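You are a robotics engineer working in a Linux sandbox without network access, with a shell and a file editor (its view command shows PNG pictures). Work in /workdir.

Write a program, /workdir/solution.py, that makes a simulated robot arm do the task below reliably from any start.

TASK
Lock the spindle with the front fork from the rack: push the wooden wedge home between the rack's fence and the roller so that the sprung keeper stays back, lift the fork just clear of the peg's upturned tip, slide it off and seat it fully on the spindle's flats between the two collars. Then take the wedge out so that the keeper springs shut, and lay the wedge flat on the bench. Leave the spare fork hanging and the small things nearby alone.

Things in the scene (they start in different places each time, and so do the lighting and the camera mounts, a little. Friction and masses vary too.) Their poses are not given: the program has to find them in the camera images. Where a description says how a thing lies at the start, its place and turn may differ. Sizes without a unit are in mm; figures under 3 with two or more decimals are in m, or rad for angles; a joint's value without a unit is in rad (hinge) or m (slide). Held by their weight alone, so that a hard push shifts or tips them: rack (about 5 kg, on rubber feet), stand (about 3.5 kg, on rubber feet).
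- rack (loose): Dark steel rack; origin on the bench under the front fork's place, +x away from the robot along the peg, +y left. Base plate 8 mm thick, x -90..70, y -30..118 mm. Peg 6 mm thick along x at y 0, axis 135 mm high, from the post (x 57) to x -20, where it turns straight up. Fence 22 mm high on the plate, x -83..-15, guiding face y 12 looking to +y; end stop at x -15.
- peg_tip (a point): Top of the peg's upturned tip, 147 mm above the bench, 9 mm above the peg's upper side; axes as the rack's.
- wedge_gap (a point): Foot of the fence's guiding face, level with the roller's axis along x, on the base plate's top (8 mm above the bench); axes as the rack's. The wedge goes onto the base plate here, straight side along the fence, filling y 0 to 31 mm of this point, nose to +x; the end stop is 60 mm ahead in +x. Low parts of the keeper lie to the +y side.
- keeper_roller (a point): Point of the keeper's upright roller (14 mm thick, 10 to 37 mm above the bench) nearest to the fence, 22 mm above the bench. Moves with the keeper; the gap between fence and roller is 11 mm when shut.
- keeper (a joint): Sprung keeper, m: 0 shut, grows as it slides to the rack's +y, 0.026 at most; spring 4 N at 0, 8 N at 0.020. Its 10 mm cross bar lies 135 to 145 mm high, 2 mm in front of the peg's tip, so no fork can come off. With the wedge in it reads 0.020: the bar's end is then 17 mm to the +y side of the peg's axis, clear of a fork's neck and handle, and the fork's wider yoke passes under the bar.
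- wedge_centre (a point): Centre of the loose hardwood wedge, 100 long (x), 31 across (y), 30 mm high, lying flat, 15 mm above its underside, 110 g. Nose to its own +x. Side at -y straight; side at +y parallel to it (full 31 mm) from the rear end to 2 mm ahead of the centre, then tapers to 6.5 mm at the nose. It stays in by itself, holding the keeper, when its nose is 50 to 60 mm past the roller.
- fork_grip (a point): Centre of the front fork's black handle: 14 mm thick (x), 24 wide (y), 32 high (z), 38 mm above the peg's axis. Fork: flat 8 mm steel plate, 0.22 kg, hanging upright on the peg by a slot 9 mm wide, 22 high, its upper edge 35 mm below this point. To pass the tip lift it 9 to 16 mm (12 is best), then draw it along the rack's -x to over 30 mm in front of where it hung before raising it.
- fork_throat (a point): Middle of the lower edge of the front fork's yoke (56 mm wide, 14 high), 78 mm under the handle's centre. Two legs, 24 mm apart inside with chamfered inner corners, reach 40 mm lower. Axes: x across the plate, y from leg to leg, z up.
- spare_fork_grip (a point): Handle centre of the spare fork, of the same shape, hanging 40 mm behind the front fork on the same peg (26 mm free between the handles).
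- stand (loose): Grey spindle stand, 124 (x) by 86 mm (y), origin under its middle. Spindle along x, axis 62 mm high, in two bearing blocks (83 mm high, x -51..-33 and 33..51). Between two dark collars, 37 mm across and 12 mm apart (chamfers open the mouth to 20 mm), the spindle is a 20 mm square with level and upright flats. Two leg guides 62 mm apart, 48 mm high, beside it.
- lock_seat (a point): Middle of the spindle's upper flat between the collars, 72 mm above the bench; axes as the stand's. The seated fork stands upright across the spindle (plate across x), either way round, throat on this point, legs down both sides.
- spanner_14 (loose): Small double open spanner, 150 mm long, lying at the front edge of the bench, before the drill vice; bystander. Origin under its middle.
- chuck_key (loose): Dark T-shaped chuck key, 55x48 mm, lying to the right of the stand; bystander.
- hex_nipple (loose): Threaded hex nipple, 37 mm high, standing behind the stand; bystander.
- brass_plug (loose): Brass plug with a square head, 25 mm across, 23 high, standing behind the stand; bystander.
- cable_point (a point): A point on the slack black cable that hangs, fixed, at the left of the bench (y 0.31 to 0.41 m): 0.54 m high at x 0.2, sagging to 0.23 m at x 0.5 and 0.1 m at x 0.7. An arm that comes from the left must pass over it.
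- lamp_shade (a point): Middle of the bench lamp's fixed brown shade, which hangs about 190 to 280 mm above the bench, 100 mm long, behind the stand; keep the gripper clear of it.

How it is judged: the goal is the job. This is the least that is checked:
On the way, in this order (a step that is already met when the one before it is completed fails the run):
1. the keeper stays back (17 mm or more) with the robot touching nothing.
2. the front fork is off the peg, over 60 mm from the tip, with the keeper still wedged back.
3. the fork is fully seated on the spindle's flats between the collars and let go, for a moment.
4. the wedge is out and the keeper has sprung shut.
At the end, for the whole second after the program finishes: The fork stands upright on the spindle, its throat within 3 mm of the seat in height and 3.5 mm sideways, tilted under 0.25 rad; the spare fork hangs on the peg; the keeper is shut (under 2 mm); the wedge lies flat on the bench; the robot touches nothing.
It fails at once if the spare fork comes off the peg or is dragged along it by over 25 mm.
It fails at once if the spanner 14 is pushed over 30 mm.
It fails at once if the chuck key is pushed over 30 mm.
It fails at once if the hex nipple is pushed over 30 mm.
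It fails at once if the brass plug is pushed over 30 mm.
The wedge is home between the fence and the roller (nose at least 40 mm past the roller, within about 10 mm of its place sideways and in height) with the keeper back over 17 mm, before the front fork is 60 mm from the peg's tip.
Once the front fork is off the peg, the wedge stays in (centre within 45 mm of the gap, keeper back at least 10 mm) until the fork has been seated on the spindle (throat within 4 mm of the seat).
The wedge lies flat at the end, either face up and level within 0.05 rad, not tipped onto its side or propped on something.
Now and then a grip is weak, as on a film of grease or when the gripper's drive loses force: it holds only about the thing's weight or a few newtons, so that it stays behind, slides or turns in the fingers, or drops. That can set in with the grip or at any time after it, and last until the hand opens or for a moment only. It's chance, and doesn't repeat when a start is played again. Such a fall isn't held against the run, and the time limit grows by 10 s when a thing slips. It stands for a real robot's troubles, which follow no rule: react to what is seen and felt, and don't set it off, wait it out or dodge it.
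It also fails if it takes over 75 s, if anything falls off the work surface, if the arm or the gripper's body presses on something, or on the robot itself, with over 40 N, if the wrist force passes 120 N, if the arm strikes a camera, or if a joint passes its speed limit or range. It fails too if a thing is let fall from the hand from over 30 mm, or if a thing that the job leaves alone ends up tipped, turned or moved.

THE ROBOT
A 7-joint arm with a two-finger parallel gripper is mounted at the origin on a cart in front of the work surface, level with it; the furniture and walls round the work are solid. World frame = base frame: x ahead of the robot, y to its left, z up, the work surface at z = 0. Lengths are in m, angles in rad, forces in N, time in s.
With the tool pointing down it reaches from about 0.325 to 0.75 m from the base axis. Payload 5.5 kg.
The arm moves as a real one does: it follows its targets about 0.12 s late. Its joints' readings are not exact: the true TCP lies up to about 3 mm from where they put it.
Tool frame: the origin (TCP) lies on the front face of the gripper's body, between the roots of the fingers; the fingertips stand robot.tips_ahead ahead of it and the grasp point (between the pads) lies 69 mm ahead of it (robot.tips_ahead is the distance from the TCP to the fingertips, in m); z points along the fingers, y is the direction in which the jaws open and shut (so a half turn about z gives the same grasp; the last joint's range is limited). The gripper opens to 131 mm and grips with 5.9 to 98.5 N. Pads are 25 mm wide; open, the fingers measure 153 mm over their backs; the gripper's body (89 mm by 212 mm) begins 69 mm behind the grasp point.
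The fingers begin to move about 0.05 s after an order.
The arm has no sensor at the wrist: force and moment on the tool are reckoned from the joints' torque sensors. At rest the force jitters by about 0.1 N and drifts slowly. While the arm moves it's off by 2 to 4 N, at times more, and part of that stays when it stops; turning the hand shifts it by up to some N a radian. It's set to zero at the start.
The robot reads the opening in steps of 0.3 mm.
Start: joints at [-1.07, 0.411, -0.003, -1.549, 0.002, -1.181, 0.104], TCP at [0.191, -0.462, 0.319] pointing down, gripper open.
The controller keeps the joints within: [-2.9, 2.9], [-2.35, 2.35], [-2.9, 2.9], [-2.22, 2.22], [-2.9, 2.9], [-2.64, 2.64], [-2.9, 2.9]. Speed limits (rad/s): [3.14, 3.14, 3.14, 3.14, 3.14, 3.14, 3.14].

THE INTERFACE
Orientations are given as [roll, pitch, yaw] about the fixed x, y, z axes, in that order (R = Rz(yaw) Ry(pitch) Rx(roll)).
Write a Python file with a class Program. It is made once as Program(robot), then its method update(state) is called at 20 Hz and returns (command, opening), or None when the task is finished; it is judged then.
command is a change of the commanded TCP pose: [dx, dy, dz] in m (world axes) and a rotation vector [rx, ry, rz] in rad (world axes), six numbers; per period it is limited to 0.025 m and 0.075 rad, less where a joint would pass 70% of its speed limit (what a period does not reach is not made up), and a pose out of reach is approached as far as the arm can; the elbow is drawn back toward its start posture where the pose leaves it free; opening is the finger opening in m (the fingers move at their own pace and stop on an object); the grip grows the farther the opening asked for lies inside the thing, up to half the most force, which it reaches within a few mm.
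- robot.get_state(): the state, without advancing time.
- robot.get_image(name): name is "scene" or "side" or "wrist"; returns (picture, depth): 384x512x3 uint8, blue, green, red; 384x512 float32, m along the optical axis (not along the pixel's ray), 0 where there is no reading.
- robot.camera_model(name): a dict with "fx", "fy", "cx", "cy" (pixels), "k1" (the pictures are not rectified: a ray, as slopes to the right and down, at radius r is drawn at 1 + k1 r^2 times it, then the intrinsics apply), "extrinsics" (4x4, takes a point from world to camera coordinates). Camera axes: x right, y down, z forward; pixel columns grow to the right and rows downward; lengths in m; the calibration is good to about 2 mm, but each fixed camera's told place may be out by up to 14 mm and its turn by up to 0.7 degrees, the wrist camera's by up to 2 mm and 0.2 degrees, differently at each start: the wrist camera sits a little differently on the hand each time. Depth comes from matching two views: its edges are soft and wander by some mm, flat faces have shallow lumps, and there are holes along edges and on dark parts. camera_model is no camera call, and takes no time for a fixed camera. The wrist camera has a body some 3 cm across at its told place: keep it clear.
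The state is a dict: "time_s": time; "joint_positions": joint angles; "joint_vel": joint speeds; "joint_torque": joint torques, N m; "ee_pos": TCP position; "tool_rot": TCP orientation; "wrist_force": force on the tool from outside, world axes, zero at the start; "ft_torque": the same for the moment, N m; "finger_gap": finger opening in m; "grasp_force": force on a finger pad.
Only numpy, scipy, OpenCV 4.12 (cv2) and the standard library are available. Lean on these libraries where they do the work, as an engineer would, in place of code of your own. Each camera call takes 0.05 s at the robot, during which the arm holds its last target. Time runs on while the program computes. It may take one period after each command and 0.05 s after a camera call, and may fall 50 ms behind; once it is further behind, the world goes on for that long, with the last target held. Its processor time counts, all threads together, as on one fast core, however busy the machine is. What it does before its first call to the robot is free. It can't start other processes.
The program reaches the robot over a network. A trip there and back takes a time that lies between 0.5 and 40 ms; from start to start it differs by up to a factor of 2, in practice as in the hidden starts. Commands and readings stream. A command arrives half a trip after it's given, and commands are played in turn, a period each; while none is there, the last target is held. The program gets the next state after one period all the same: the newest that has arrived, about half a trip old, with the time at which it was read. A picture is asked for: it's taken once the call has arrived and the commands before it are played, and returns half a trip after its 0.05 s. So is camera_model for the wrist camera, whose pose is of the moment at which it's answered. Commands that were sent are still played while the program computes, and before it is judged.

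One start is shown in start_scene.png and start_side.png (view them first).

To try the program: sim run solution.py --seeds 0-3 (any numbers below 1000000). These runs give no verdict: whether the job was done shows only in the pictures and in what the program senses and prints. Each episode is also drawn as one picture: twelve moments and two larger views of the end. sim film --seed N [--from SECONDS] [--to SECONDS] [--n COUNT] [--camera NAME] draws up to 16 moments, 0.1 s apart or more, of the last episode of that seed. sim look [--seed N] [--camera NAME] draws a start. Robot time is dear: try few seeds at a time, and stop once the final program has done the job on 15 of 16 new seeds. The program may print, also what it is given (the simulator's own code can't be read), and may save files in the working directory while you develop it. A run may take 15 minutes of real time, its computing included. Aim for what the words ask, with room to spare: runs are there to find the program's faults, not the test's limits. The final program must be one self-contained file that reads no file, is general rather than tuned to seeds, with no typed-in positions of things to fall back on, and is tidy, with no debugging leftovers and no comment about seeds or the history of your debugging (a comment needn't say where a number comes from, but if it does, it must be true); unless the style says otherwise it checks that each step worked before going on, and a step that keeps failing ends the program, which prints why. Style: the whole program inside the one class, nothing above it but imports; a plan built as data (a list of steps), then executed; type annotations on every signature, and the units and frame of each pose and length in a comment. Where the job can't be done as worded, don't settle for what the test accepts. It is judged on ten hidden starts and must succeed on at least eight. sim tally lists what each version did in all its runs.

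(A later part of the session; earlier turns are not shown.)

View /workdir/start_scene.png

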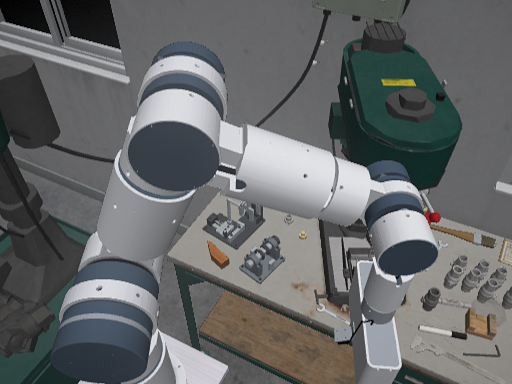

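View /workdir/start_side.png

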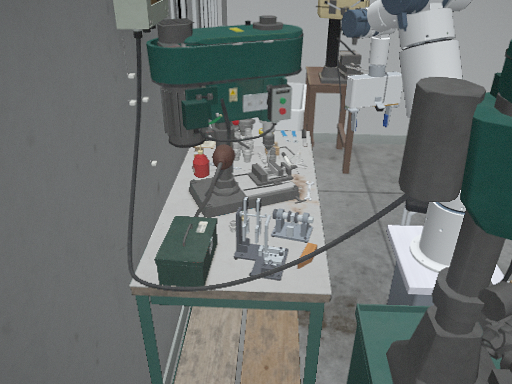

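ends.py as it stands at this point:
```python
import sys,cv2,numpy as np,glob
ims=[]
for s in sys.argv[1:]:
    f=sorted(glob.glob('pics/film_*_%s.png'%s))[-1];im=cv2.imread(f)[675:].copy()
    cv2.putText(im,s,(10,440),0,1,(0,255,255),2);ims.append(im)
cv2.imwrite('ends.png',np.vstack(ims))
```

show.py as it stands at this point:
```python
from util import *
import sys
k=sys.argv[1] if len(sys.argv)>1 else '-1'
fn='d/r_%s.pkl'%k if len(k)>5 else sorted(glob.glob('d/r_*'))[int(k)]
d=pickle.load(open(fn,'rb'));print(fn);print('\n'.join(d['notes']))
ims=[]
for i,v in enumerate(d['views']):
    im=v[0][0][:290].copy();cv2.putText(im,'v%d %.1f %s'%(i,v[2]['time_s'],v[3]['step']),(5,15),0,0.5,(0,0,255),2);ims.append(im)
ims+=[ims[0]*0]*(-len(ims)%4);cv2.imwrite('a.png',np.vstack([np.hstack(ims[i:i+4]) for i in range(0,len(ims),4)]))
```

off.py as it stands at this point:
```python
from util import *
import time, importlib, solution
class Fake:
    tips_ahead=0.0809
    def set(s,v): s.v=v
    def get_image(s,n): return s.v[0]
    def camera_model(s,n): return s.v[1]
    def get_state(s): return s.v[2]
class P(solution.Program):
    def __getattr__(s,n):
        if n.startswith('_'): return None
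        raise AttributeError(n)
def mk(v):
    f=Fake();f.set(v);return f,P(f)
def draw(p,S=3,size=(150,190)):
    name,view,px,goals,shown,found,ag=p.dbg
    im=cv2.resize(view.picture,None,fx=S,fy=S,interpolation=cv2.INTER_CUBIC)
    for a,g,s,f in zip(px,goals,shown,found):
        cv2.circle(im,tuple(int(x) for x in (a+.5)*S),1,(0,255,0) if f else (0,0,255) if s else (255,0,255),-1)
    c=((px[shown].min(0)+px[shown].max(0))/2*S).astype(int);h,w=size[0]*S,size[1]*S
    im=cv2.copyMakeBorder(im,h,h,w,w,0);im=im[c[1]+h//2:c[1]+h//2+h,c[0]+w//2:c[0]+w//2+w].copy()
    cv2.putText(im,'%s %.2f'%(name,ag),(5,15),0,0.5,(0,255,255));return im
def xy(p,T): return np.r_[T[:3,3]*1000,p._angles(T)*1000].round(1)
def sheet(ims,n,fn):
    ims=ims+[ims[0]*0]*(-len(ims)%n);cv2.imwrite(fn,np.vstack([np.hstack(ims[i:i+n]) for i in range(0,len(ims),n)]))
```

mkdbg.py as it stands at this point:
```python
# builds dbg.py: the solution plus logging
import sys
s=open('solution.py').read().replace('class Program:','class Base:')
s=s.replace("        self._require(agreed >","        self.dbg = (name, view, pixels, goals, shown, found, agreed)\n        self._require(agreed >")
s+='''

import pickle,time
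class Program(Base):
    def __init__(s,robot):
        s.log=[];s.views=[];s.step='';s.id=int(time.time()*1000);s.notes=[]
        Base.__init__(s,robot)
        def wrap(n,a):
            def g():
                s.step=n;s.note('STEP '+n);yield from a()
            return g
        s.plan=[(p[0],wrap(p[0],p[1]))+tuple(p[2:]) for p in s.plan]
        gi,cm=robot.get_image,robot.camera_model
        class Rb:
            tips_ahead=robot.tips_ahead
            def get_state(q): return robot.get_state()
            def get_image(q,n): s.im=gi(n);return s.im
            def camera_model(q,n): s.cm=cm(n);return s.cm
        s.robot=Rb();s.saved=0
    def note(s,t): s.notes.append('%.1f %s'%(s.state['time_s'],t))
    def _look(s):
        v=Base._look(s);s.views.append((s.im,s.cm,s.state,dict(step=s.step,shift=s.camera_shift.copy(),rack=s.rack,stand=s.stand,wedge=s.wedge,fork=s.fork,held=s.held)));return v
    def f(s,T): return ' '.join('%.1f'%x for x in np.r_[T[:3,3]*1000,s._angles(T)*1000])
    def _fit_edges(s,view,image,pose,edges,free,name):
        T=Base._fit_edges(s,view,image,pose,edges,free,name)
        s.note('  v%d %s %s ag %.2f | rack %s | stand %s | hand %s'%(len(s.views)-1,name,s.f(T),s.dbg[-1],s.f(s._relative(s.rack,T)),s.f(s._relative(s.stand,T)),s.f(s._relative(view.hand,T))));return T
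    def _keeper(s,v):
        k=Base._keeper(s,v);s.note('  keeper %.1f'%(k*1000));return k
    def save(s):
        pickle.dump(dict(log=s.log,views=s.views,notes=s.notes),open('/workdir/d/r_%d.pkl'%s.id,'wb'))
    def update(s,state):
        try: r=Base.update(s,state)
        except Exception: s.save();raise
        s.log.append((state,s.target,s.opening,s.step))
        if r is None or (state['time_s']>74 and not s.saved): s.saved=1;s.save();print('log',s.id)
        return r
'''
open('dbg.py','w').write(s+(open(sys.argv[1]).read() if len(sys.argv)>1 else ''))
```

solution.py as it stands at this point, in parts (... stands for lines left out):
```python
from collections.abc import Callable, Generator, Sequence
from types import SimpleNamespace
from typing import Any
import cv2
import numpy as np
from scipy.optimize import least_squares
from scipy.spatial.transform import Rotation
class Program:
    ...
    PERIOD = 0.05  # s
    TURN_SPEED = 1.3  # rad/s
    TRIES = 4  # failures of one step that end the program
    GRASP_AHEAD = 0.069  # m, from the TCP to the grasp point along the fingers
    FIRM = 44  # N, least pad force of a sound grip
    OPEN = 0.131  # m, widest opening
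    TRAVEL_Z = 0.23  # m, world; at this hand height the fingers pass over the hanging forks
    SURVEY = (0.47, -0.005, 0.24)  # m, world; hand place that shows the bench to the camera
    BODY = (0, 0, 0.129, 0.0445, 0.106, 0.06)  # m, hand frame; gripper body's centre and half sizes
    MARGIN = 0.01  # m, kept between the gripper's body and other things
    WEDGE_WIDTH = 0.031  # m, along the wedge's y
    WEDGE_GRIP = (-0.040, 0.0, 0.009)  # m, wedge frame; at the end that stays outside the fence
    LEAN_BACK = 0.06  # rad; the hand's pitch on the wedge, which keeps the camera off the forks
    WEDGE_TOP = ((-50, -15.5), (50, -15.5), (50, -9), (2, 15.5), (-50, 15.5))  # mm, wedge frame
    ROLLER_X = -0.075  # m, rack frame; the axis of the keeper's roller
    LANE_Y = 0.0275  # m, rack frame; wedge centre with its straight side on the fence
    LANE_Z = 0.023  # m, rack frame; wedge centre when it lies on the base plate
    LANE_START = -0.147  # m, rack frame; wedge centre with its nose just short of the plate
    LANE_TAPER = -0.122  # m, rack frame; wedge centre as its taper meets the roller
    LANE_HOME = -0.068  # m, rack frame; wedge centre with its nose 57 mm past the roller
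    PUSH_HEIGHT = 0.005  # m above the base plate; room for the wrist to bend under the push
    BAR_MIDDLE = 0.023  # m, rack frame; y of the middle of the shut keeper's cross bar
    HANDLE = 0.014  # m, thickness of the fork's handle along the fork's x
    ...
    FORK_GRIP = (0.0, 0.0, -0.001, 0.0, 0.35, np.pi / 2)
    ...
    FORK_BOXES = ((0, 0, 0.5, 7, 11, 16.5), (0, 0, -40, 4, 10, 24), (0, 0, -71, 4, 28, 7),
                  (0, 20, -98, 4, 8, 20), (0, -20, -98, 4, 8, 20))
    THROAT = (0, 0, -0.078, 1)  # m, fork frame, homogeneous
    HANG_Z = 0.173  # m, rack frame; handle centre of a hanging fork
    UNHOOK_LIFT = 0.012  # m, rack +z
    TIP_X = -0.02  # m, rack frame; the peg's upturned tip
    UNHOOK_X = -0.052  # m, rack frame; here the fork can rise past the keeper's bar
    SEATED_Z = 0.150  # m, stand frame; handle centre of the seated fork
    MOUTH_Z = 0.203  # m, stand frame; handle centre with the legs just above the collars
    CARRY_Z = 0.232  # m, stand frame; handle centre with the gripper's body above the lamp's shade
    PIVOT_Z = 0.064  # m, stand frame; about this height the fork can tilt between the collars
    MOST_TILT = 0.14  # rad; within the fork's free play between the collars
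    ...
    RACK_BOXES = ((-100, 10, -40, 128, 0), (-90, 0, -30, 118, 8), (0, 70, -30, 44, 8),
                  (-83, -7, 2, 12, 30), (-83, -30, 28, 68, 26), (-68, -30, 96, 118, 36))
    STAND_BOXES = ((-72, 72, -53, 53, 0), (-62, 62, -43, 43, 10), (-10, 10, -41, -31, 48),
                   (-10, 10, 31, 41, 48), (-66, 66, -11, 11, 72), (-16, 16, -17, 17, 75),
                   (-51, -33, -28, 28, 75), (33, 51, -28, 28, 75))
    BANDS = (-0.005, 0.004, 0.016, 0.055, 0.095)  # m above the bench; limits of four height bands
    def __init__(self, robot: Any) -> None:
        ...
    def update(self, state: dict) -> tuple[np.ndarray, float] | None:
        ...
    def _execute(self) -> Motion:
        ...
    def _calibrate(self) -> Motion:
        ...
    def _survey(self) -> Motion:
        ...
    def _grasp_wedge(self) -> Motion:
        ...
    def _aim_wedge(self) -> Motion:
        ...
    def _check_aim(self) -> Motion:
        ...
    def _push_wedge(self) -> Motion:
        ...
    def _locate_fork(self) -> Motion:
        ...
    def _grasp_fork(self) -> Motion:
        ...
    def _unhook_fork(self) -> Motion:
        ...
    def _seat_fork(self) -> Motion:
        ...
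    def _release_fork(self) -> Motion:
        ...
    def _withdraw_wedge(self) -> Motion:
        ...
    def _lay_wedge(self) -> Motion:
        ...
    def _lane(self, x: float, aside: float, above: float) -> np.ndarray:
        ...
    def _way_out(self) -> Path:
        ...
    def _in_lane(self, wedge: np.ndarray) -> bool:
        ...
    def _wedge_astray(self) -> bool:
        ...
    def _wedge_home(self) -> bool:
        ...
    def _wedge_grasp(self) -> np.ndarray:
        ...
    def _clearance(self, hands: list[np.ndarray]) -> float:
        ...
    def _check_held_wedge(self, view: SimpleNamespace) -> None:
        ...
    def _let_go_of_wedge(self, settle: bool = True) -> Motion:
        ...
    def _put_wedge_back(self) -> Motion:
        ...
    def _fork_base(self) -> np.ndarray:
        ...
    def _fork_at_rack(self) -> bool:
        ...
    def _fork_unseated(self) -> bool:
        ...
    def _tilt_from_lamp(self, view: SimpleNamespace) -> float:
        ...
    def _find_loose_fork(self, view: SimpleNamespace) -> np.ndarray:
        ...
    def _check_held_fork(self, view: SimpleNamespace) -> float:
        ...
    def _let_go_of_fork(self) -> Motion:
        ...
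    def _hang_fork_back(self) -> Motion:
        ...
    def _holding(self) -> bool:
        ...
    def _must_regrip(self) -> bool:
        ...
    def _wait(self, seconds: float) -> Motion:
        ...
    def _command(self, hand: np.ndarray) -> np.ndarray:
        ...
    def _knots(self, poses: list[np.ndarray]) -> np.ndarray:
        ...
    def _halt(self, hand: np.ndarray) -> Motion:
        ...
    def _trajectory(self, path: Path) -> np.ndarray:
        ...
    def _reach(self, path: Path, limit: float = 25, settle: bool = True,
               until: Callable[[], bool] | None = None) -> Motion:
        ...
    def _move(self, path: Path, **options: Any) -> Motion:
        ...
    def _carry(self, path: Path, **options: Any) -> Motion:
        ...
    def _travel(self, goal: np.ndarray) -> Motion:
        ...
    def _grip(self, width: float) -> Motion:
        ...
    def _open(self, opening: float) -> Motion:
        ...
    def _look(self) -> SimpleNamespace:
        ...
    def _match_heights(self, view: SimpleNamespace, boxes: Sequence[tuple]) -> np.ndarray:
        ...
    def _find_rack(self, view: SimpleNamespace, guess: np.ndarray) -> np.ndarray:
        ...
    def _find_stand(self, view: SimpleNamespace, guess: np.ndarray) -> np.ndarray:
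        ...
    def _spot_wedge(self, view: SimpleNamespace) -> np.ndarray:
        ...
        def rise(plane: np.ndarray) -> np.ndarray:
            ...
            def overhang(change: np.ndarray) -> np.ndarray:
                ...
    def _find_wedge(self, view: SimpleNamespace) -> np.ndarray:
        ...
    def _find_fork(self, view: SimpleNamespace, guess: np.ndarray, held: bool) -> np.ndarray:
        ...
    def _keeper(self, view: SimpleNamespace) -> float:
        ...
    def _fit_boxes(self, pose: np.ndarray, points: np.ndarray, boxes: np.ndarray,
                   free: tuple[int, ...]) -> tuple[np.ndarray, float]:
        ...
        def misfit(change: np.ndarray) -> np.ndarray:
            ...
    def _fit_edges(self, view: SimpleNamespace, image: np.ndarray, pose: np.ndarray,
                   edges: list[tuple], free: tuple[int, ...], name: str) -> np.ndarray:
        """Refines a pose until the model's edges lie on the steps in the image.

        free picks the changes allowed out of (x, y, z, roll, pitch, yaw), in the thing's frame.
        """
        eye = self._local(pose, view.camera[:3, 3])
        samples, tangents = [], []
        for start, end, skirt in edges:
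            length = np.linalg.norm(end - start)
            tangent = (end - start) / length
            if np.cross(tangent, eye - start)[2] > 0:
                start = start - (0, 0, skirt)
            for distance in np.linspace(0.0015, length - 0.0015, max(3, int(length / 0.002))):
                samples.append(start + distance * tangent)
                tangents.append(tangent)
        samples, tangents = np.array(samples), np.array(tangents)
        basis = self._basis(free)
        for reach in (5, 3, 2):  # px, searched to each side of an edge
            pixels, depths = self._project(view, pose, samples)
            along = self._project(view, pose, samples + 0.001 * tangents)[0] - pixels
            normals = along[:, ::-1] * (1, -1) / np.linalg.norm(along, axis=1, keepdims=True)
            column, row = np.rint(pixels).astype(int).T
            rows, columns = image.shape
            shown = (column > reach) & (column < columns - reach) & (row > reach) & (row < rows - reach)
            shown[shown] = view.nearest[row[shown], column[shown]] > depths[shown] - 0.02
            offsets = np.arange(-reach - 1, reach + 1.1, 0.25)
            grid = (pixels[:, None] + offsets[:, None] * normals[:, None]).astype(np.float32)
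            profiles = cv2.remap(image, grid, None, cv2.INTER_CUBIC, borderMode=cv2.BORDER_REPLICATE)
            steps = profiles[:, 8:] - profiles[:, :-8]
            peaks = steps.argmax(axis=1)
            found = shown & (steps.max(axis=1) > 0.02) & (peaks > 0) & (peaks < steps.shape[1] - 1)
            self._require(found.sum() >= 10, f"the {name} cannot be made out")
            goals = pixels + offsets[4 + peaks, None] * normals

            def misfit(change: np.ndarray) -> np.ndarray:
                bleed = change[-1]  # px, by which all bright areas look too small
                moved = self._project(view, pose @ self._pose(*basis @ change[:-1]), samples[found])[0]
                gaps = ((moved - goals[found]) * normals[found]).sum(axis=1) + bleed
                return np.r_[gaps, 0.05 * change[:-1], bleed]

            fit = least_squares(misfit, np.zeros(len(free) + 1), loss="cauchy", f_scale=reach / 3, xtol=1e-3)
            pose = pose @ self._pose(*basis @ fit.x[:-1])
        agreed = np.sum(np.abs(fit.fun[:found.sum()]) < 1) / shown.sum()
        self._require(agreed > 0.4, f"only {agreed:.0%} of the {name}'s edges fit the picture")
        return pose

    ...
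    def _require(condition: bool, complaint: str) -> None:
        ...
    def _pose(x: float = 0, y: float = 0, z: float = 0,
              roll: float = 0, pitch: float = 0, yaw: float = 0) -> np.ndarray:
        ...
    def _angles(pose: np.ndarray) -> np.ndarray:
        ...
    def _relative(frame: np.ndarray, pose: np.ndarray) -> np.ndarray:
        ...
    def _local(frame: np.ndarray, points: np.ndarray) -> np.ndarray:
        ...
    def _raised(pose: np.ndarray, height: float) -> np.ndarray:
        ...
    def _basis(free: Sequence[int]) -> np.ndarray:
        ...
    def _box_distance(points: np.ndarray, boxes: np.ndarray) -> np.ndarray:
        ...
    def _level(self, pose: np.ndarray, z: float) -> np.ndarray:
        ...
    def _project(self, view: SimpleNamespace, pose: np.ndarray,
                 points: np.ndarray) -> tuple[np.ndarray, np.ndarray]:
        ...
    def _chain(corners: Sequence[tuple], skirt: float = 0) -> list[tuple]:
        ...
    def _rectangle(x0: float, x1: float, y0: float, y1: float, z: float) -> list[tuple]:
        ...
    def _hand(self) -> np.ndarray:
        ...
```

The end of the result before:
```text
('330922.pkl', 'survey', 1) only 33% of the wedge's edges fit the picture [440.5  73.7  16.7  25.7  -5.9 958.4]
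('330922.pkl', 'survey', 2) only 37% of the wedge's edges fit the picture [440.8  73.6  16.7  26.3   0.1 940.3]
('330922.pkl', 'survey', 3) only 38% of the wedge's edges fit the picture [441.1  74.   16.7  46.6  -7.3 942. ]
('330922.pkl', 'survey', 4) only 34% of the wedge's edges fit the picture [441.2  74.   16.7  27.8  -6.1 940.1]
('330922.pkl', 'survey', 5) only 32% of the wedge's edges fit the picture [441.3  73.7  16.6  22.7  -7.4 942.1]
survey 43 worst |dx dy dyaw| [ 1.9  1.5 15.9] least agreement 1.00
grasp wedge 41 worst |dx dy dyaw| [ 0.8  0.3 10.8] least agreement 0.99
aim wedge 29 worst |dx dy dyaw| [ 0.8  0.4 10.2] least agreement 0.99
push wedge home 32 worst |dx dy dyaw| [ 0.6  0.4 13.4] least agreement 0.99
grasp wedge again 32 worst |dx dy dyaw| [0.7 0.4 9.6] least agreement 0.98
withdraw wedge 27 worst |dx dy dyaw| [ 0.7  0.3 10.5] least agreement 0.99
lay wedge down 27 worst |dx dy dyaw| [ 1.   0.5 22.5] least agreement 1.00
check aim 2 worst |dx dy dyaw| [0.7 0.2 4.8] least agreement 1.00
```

```bash
cd /workdir && md5sum solution.py; sim run solution.py --seeds 600-603; python3 ends.py 600 601 602 603
```

View /workdir/ends.png

```text
cc1782b60fca4f3959533a701c743970  solution.py
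seed 600: ran (55.64 s, 1.54 s of it while the program computed)
  peaks (forces smoothed over 0.04 s; joint_speed as a share of its limit): {'wrist_N': 36.15, 'joint_speed': 0.47}
  printed:
    13.4 s: 'push wedge home' failed: the hand met over 15 N of resistance
    21.2 s: 'aim wedge' failed: the grip has gone weak
    27.8 s: 'push wedge home' failed: the hand met over 15 N of resistance
    52.9 s: 'seat fork' failed: the fork has stopped short of the spindle's flat
    53.6 s: 'seat fork' failed: the hand met over 25 N of resistance
    54.0 s: 'seat fork' failed: the hand met over 25 N of resistance
    54.3 s: 'seat fork' failed: the hand met over 25 N of resistance
    Giving up: 'seat fork' failed 4 times.
seed 601: ran (54.39 s, 0.82 s of it while the program computed)
  peaks (forces smoothed over 0.04 s; joint_speed as a share of its limit): {'wrist_N': 17.75, 'joint_speed': 0.45}
  printed:
    8.9 s: 'aim wedge' failed: the grip has gone weak
    38.9 s: 'withdraw wedge' failed: the grip has gone weak
    43.4 s: 'withdraw wedge' failed: the grip has gone weak
    Done after 53.1 s.
seed 602: ran (42.49 s, 0.79 s of it while the program computed)
  peaks (forces smoothed over 0.04 s; joint_speed as a share of its limit): {'wrist_N': 18.06, 'joint_speed': 0.44}
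  printed:
    Done after 41.2 s.
seed 603: ran (41.14 s, 0.82 s of it while the program computed)
  peaks (forces smoothed over 0.04 s; joint_speed as a share of its limit): {'wrist_N': 17.1, 'joint_speed': 0.4}
  printed:
    Done after 39.8 s.
seed 600 drawn, picture: /workdir/pics/film_92_600.png
seed 601 drawn, picture: /workdir/pics/film_92_601.png
seed 602 drawn, picture: /workdir/pics/film_92_602.png
seed 603 drawn, picture: /workdir/pics/film_92_603.png
4 run
```

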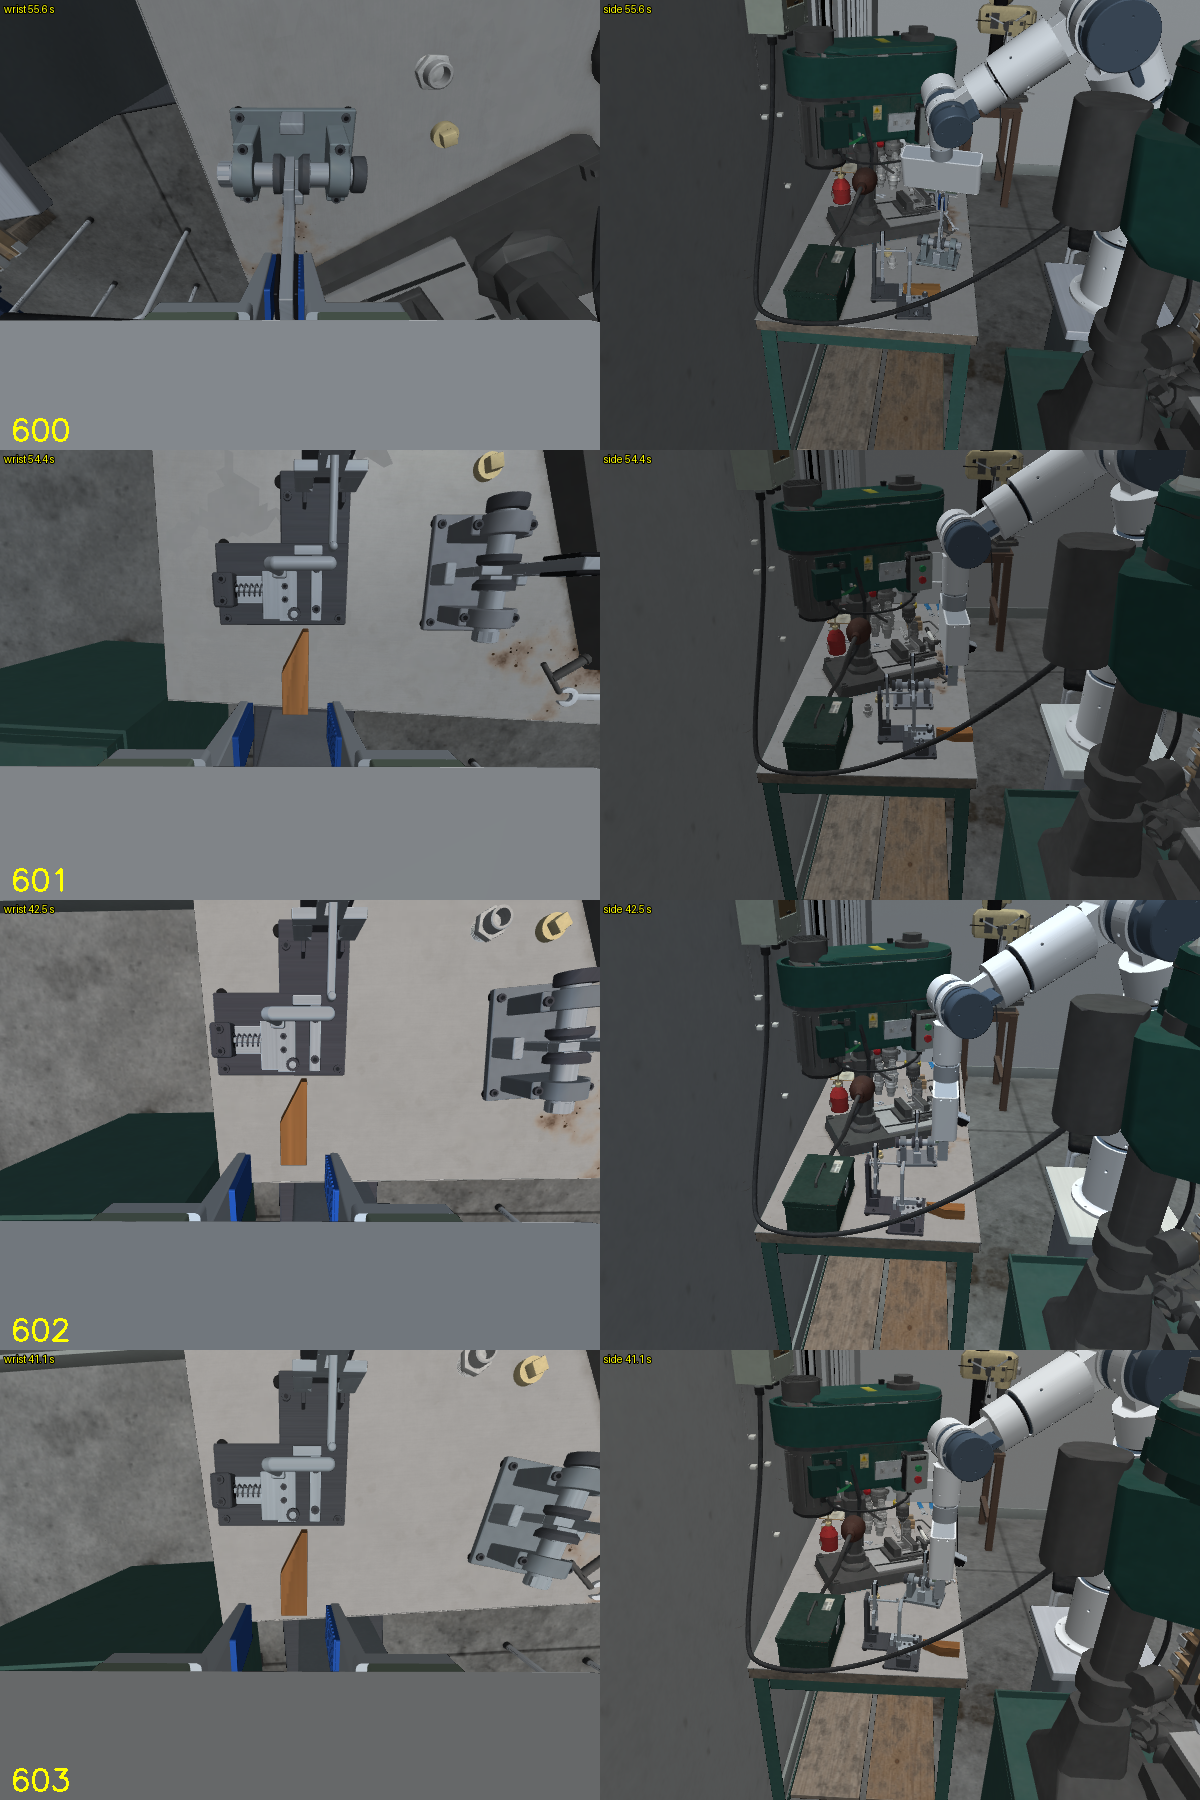

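```bash
cd /workdir && python3 mkdbg.py; sim run dbg.py --seeds 600; python3 show.py -1 | cut -c1-230; cat > cv_.py <<'EOF'
from off import *
import sys
src=open('solution.py').read().replace("        self._require(agreed >","        self.dbg = (name, view, pixels, goals, shown, found, agreed)\n        self._require(agreed >")
ns={};exec(src,ns)
d=pickle.load(open(sorted(glob.glob('d/r_*'))[-1],'rb'));V=d['views'];f=Fake();f.set(V[0]);p=ns['Program'](f)
p._travel=lambda g:iter(());list(p._calibrate());print(p.camera_shift*1000)
a=draw(p,4,(110,330));cv2.imwrite('b.png',np.clip(a*1.6,0,255).astype(np.uint8))
EOF
python3 cv_.py
```

View /workdir/b.png

View /workdir/a.png

```text
seed 600: ran (56.99 s, 1.28 s of it while the program computed)
  peaks (forces smoothed over 0.04 s; joint_speed as a share of its limit): {'wrist_N': 17.18, 'joint_speed': 0.46}
  printed:
    13.4 s: 'push wedge home' failed: the hand met over 15 N of resistance
    21.3 s: 'aim wedge' failed: the grip has gone weak
    Done after 55.6 s.
    log 1799226469459
seed 600 drawn, picture: /workdir/pics/film_93_600.png
1 run
d/r_1799226469459.pkl
0.0 STEP calibrate camera
2.8   v0 finger pads 471.9 -8.3 245.4 -0.5 -13.8 -0.6 ag 0.81 | rack 471.9 -8.3 245.4 -0.5 -13.8 -0.6 | stand 471.9 -8.3 245.4 -0.5 -13.8 -0.6 | hand 0.3 -0.0 -0.4 0.0 0.0 -0.0
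2.9 STEP survey
3.6   v1 rack 596.3 42.7 -0.4 0.0 0.0 79.1 ag 0.93 | rack 596.3 42.7 -0.4 0.0 0.0 79.1 | stand 596.3 42.7 -0.4 0.0 0.0 79.1 | hand 126.2 47.6 -240.5 -0.2 0.2 79.3
3.6   v1 stand 482.0 -129.9 -0.4 0.0 0.0 -189.7 ag 0.89 | rack -127.6 -163.0 0.0 0.0 0.0 -268.8 | stand 482.0 -129.9 -0.4 0.0 0.0 -189.7 | hand 11.9 -124.9 -240.5 -0.2 0.2 -189.6
3.6 STEP grasp wedge
7.0   v2 wedge 445.2 127.9 14.9 -8.2 3.2 1797.0 ag 0.97 | rack -143.9 96.9 15.4 -8.2 3.2 1717.9 | stand -84.7 246.2 15.4 -8.2 3.2 1986.7 | hand 38.5 14.3 -48.7 242.8 61.8 14.1
8.9 STEP aim wedge
11.6 STEP check aim
11.7   v3 rack 595.2 41.3 0.7 0.0 0.0 84.0 ag 0.75 | rack -1.3 -1.3 1.2 0.0 0.0 4.9 | stand 78.9 189.4 1.2 0.0 0.0 273.8 | hand 182.9 -31.1 -47.2 -0.3 62.0 5.0
11.7   v3 wedge 447.8 63.7 27.8 233.7 4.7 101.1 ag 0.65 | rack -145.0 34.8 27.1 233.7 4.7 17.0 | stand -70.1 183.7 28.3 233.7 4.7 290.8 | hand 39.7 3.0 -11.1 234.4 66.7 22.0
11.7 STEP push wedge home
15.0 STEP survey
16.9   v4 rack 596.8 42.0 -0.0 0.0 0.0 79.7 ag 0.92 | rack 1.6 0.6 -0.7 0.0 0.0 -4.4 | stand 80.3 190.4 0.4 0.0 0.0 269.4 | hand 127.2 46.9 -239.9 -0.1 -1.1 79.6
16.9   v4 stand 482.4 -130.5 -0.0 0.0 0.0 -192.6 ag 0.92 | rack -127.7 -162.8 0.0 0.0 0.0 -272.3 | stand 0.5 -0.5 0.4 0.0 0.0 -2.9 | hand 12.9 -125.5 -240.1 0.2 -1.1 -192.7
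16.9 STEP grasp wedge
19.5   v5 wedge 464.7 59.6 19.9 -1.8 -101.1 82.4 ag 1.00 | rack -130.3 28.1 19.9 -1.8 -101.1 2.8 | stand -53.8 183.2 19.9 -1.8 -101.1 275.1 | hand 32.1 2.1 -49.3 -1.4 59.2 7.0
20.9 STEP aim wedge
22.7 STEP grasp wedge
23.6   v6 wedge 464.7 60.4 19.5 -8.9 -97.9 84.2 ag 1.00 | rack -130.2 28.9 19.5 -8.9 -97.9 4.5 | stand -54.0 184.0 19.5 -8.9 -97.9 276.8 | hand 37.3 0.7 -47.6 -8.6 -36.5 2.3
25.1 STEP aim wedge
26.7 STEP check aim
26.8   v7 rack 595.1 42.2 0.3 0.0 0.0 83.9 ag 0.75 | rack -1.6 0.3 0.3 0.0 0.0 4.2 | stand 77.5 191.1 0.3 0.0 0.0 276.5 | hand 182.5 -28.6 -48.3 0.4 61.1 5.2
26.8   v7 wedge 447.4 59.1 28.6 -10.9 -2.7 77.5 ag 1.00 | rack -145.8 29.2 28.3 -10.9 -2.7 -6.3 | stand -70.7 179.3 28.6 -10.9 -2.7 270.2 | hand 38.5 -0.2 -11.2 -10.8 58.4 -1.2
26.8 STEP push wedge home
31.6   v8 rack 595.6 42.5 0.6 0.0 0.0 80.9 ag 0.81 | rack 0.5 0.3 0.3 0.0 0.0 -2.9 | stand 78.0 191.5 0.6 0.0 0.0 273.6 | hand 108.8 -26.8 -79.4 1.6 58.6 -3.6
31.6   v8 wedge 526.8 65.0 25.5 -3.6 -4.0 87.1 ag 1.00 | rack -66.8 27.9 25.0 -3.6 -4.0 6.1 | stand 6.1 200.3 25.5 -3.6 -4.0 279.7 | hand 43.7 1.3 -50.5 -1.7 54.6 2.5
31.6   keeper 19.4
31.6 STEP find fork
34.6   v9 rack 595.8 44.7 -1.0 0.0 0.0 82.5 ag 0.73 | rack 0.4 2.2 -1.6 0.0 0.0 1.6 | stand 77.7 193.7 -1.0 0.0 0.0 275.1 | hand 81.5 -0.9 -215.7 350.8 -1.3 -1569.6
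34.6   v9 fork 596.8 45.0 173.1 12.1 -6.3 82.4 ag 0.88 | rack 1.0 0.2 174.1 12.1 -6.3 -0.1 | stand 78.7 194.1 173.1 12.1 -6.3 275.0 | hand 21.9 -1.8 -52.1 362.9 -7.1 -1571.9
34.6 STEP grasp fork
37.0 STEP unhook fork
38.0   v10 fork 597.1 44.8 185.6 -2.0 0.3 82.3 ag 0.63 | rack 1.3 -0.0 186.6 -2.0 0.3 -0.2 | stand 78.9 194.0 185.6 -2.0 0.3 275.0 | hand -0.6 -0.2 1.5 347.8 0.0 -1570.8
39.4 STEP seat fork
41.1   v11 fork 482.4 -129.9 232.3 -0.7 -0.0 -192.8 ag 0.78 | rack -127.4 -164.7 233.3 -0.7 -0.0 -275.3 | stand -0.2 0.6 232.3 -0.7 -0.0 -0.1 | hand -0.5 -0.1 1.7 346.5 -0.0 -1570.8
41.1   v11 stand 482.0 -130.5 -0.2 0.0 0.0 -195.2 ag 0.76 | rack -127.9 -165.2 0.8 0.0 0.0 -277.7 | stand -0.5 -0.1 -0.2 0.0 0.0 -2.6 | hand 78.0 0.1 -217.2 347.2 0.8 -1573.1
43.9   v12 fork 482.4 -129.9 150.8 5.3 1.0 -193.6 ag 0.60 | rack -127.4 -164.7 151.8 5.3 1.0 -276.1 | stand 0.3 0.6 151.0 5.3 1.0 1.5 | hand -0.7 -0.1 1.4 351.1 0.0 -1570.8
43.9 STEP release fork
45.3   v13 fork 481.1 -130.0 150.4 10.1 -0.7 -195.4 ag 0.81 | rack -128.7 -164.7 151.4 10.1 -0.7 -277.8 | stand -1.0 0.3 150.6 10.1 -0.7 -0.2 | hand 21.9 0.6 -60.4 356.8 -2.5 -1573.0
45.3 STEP grasp wedge again
48.5   v14 wedge 526.5 64.9 25.0 -3.4 -4.2 85.0 ag 1.00 | rack -67.4 25.8 26.0 -3.4 -4.2 2.6 | stand 5.8 200.3 25.2 -3.4 -4.2 280.2 | hand 37.8 0.1 -50.1 -2.9 52.5 -1.9
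49.9 STEP withdraw wedge
51.9   v15 wedge 447.5 59.4 30.1 2.1 -3.5 86.6 ag 1.00 | rack -146.6 26.9 31.1 2.1 -3.5 4.1 | stand -70.7 179.6 30.3 2.1 -3.5 281.8 | hand 39.5 0.0 -10.5 1.9 57.0 1.7
51.9 STEP lay wedge down
55.6   keeper -1.7
[-0.3443  0.0158  0.3769]
```

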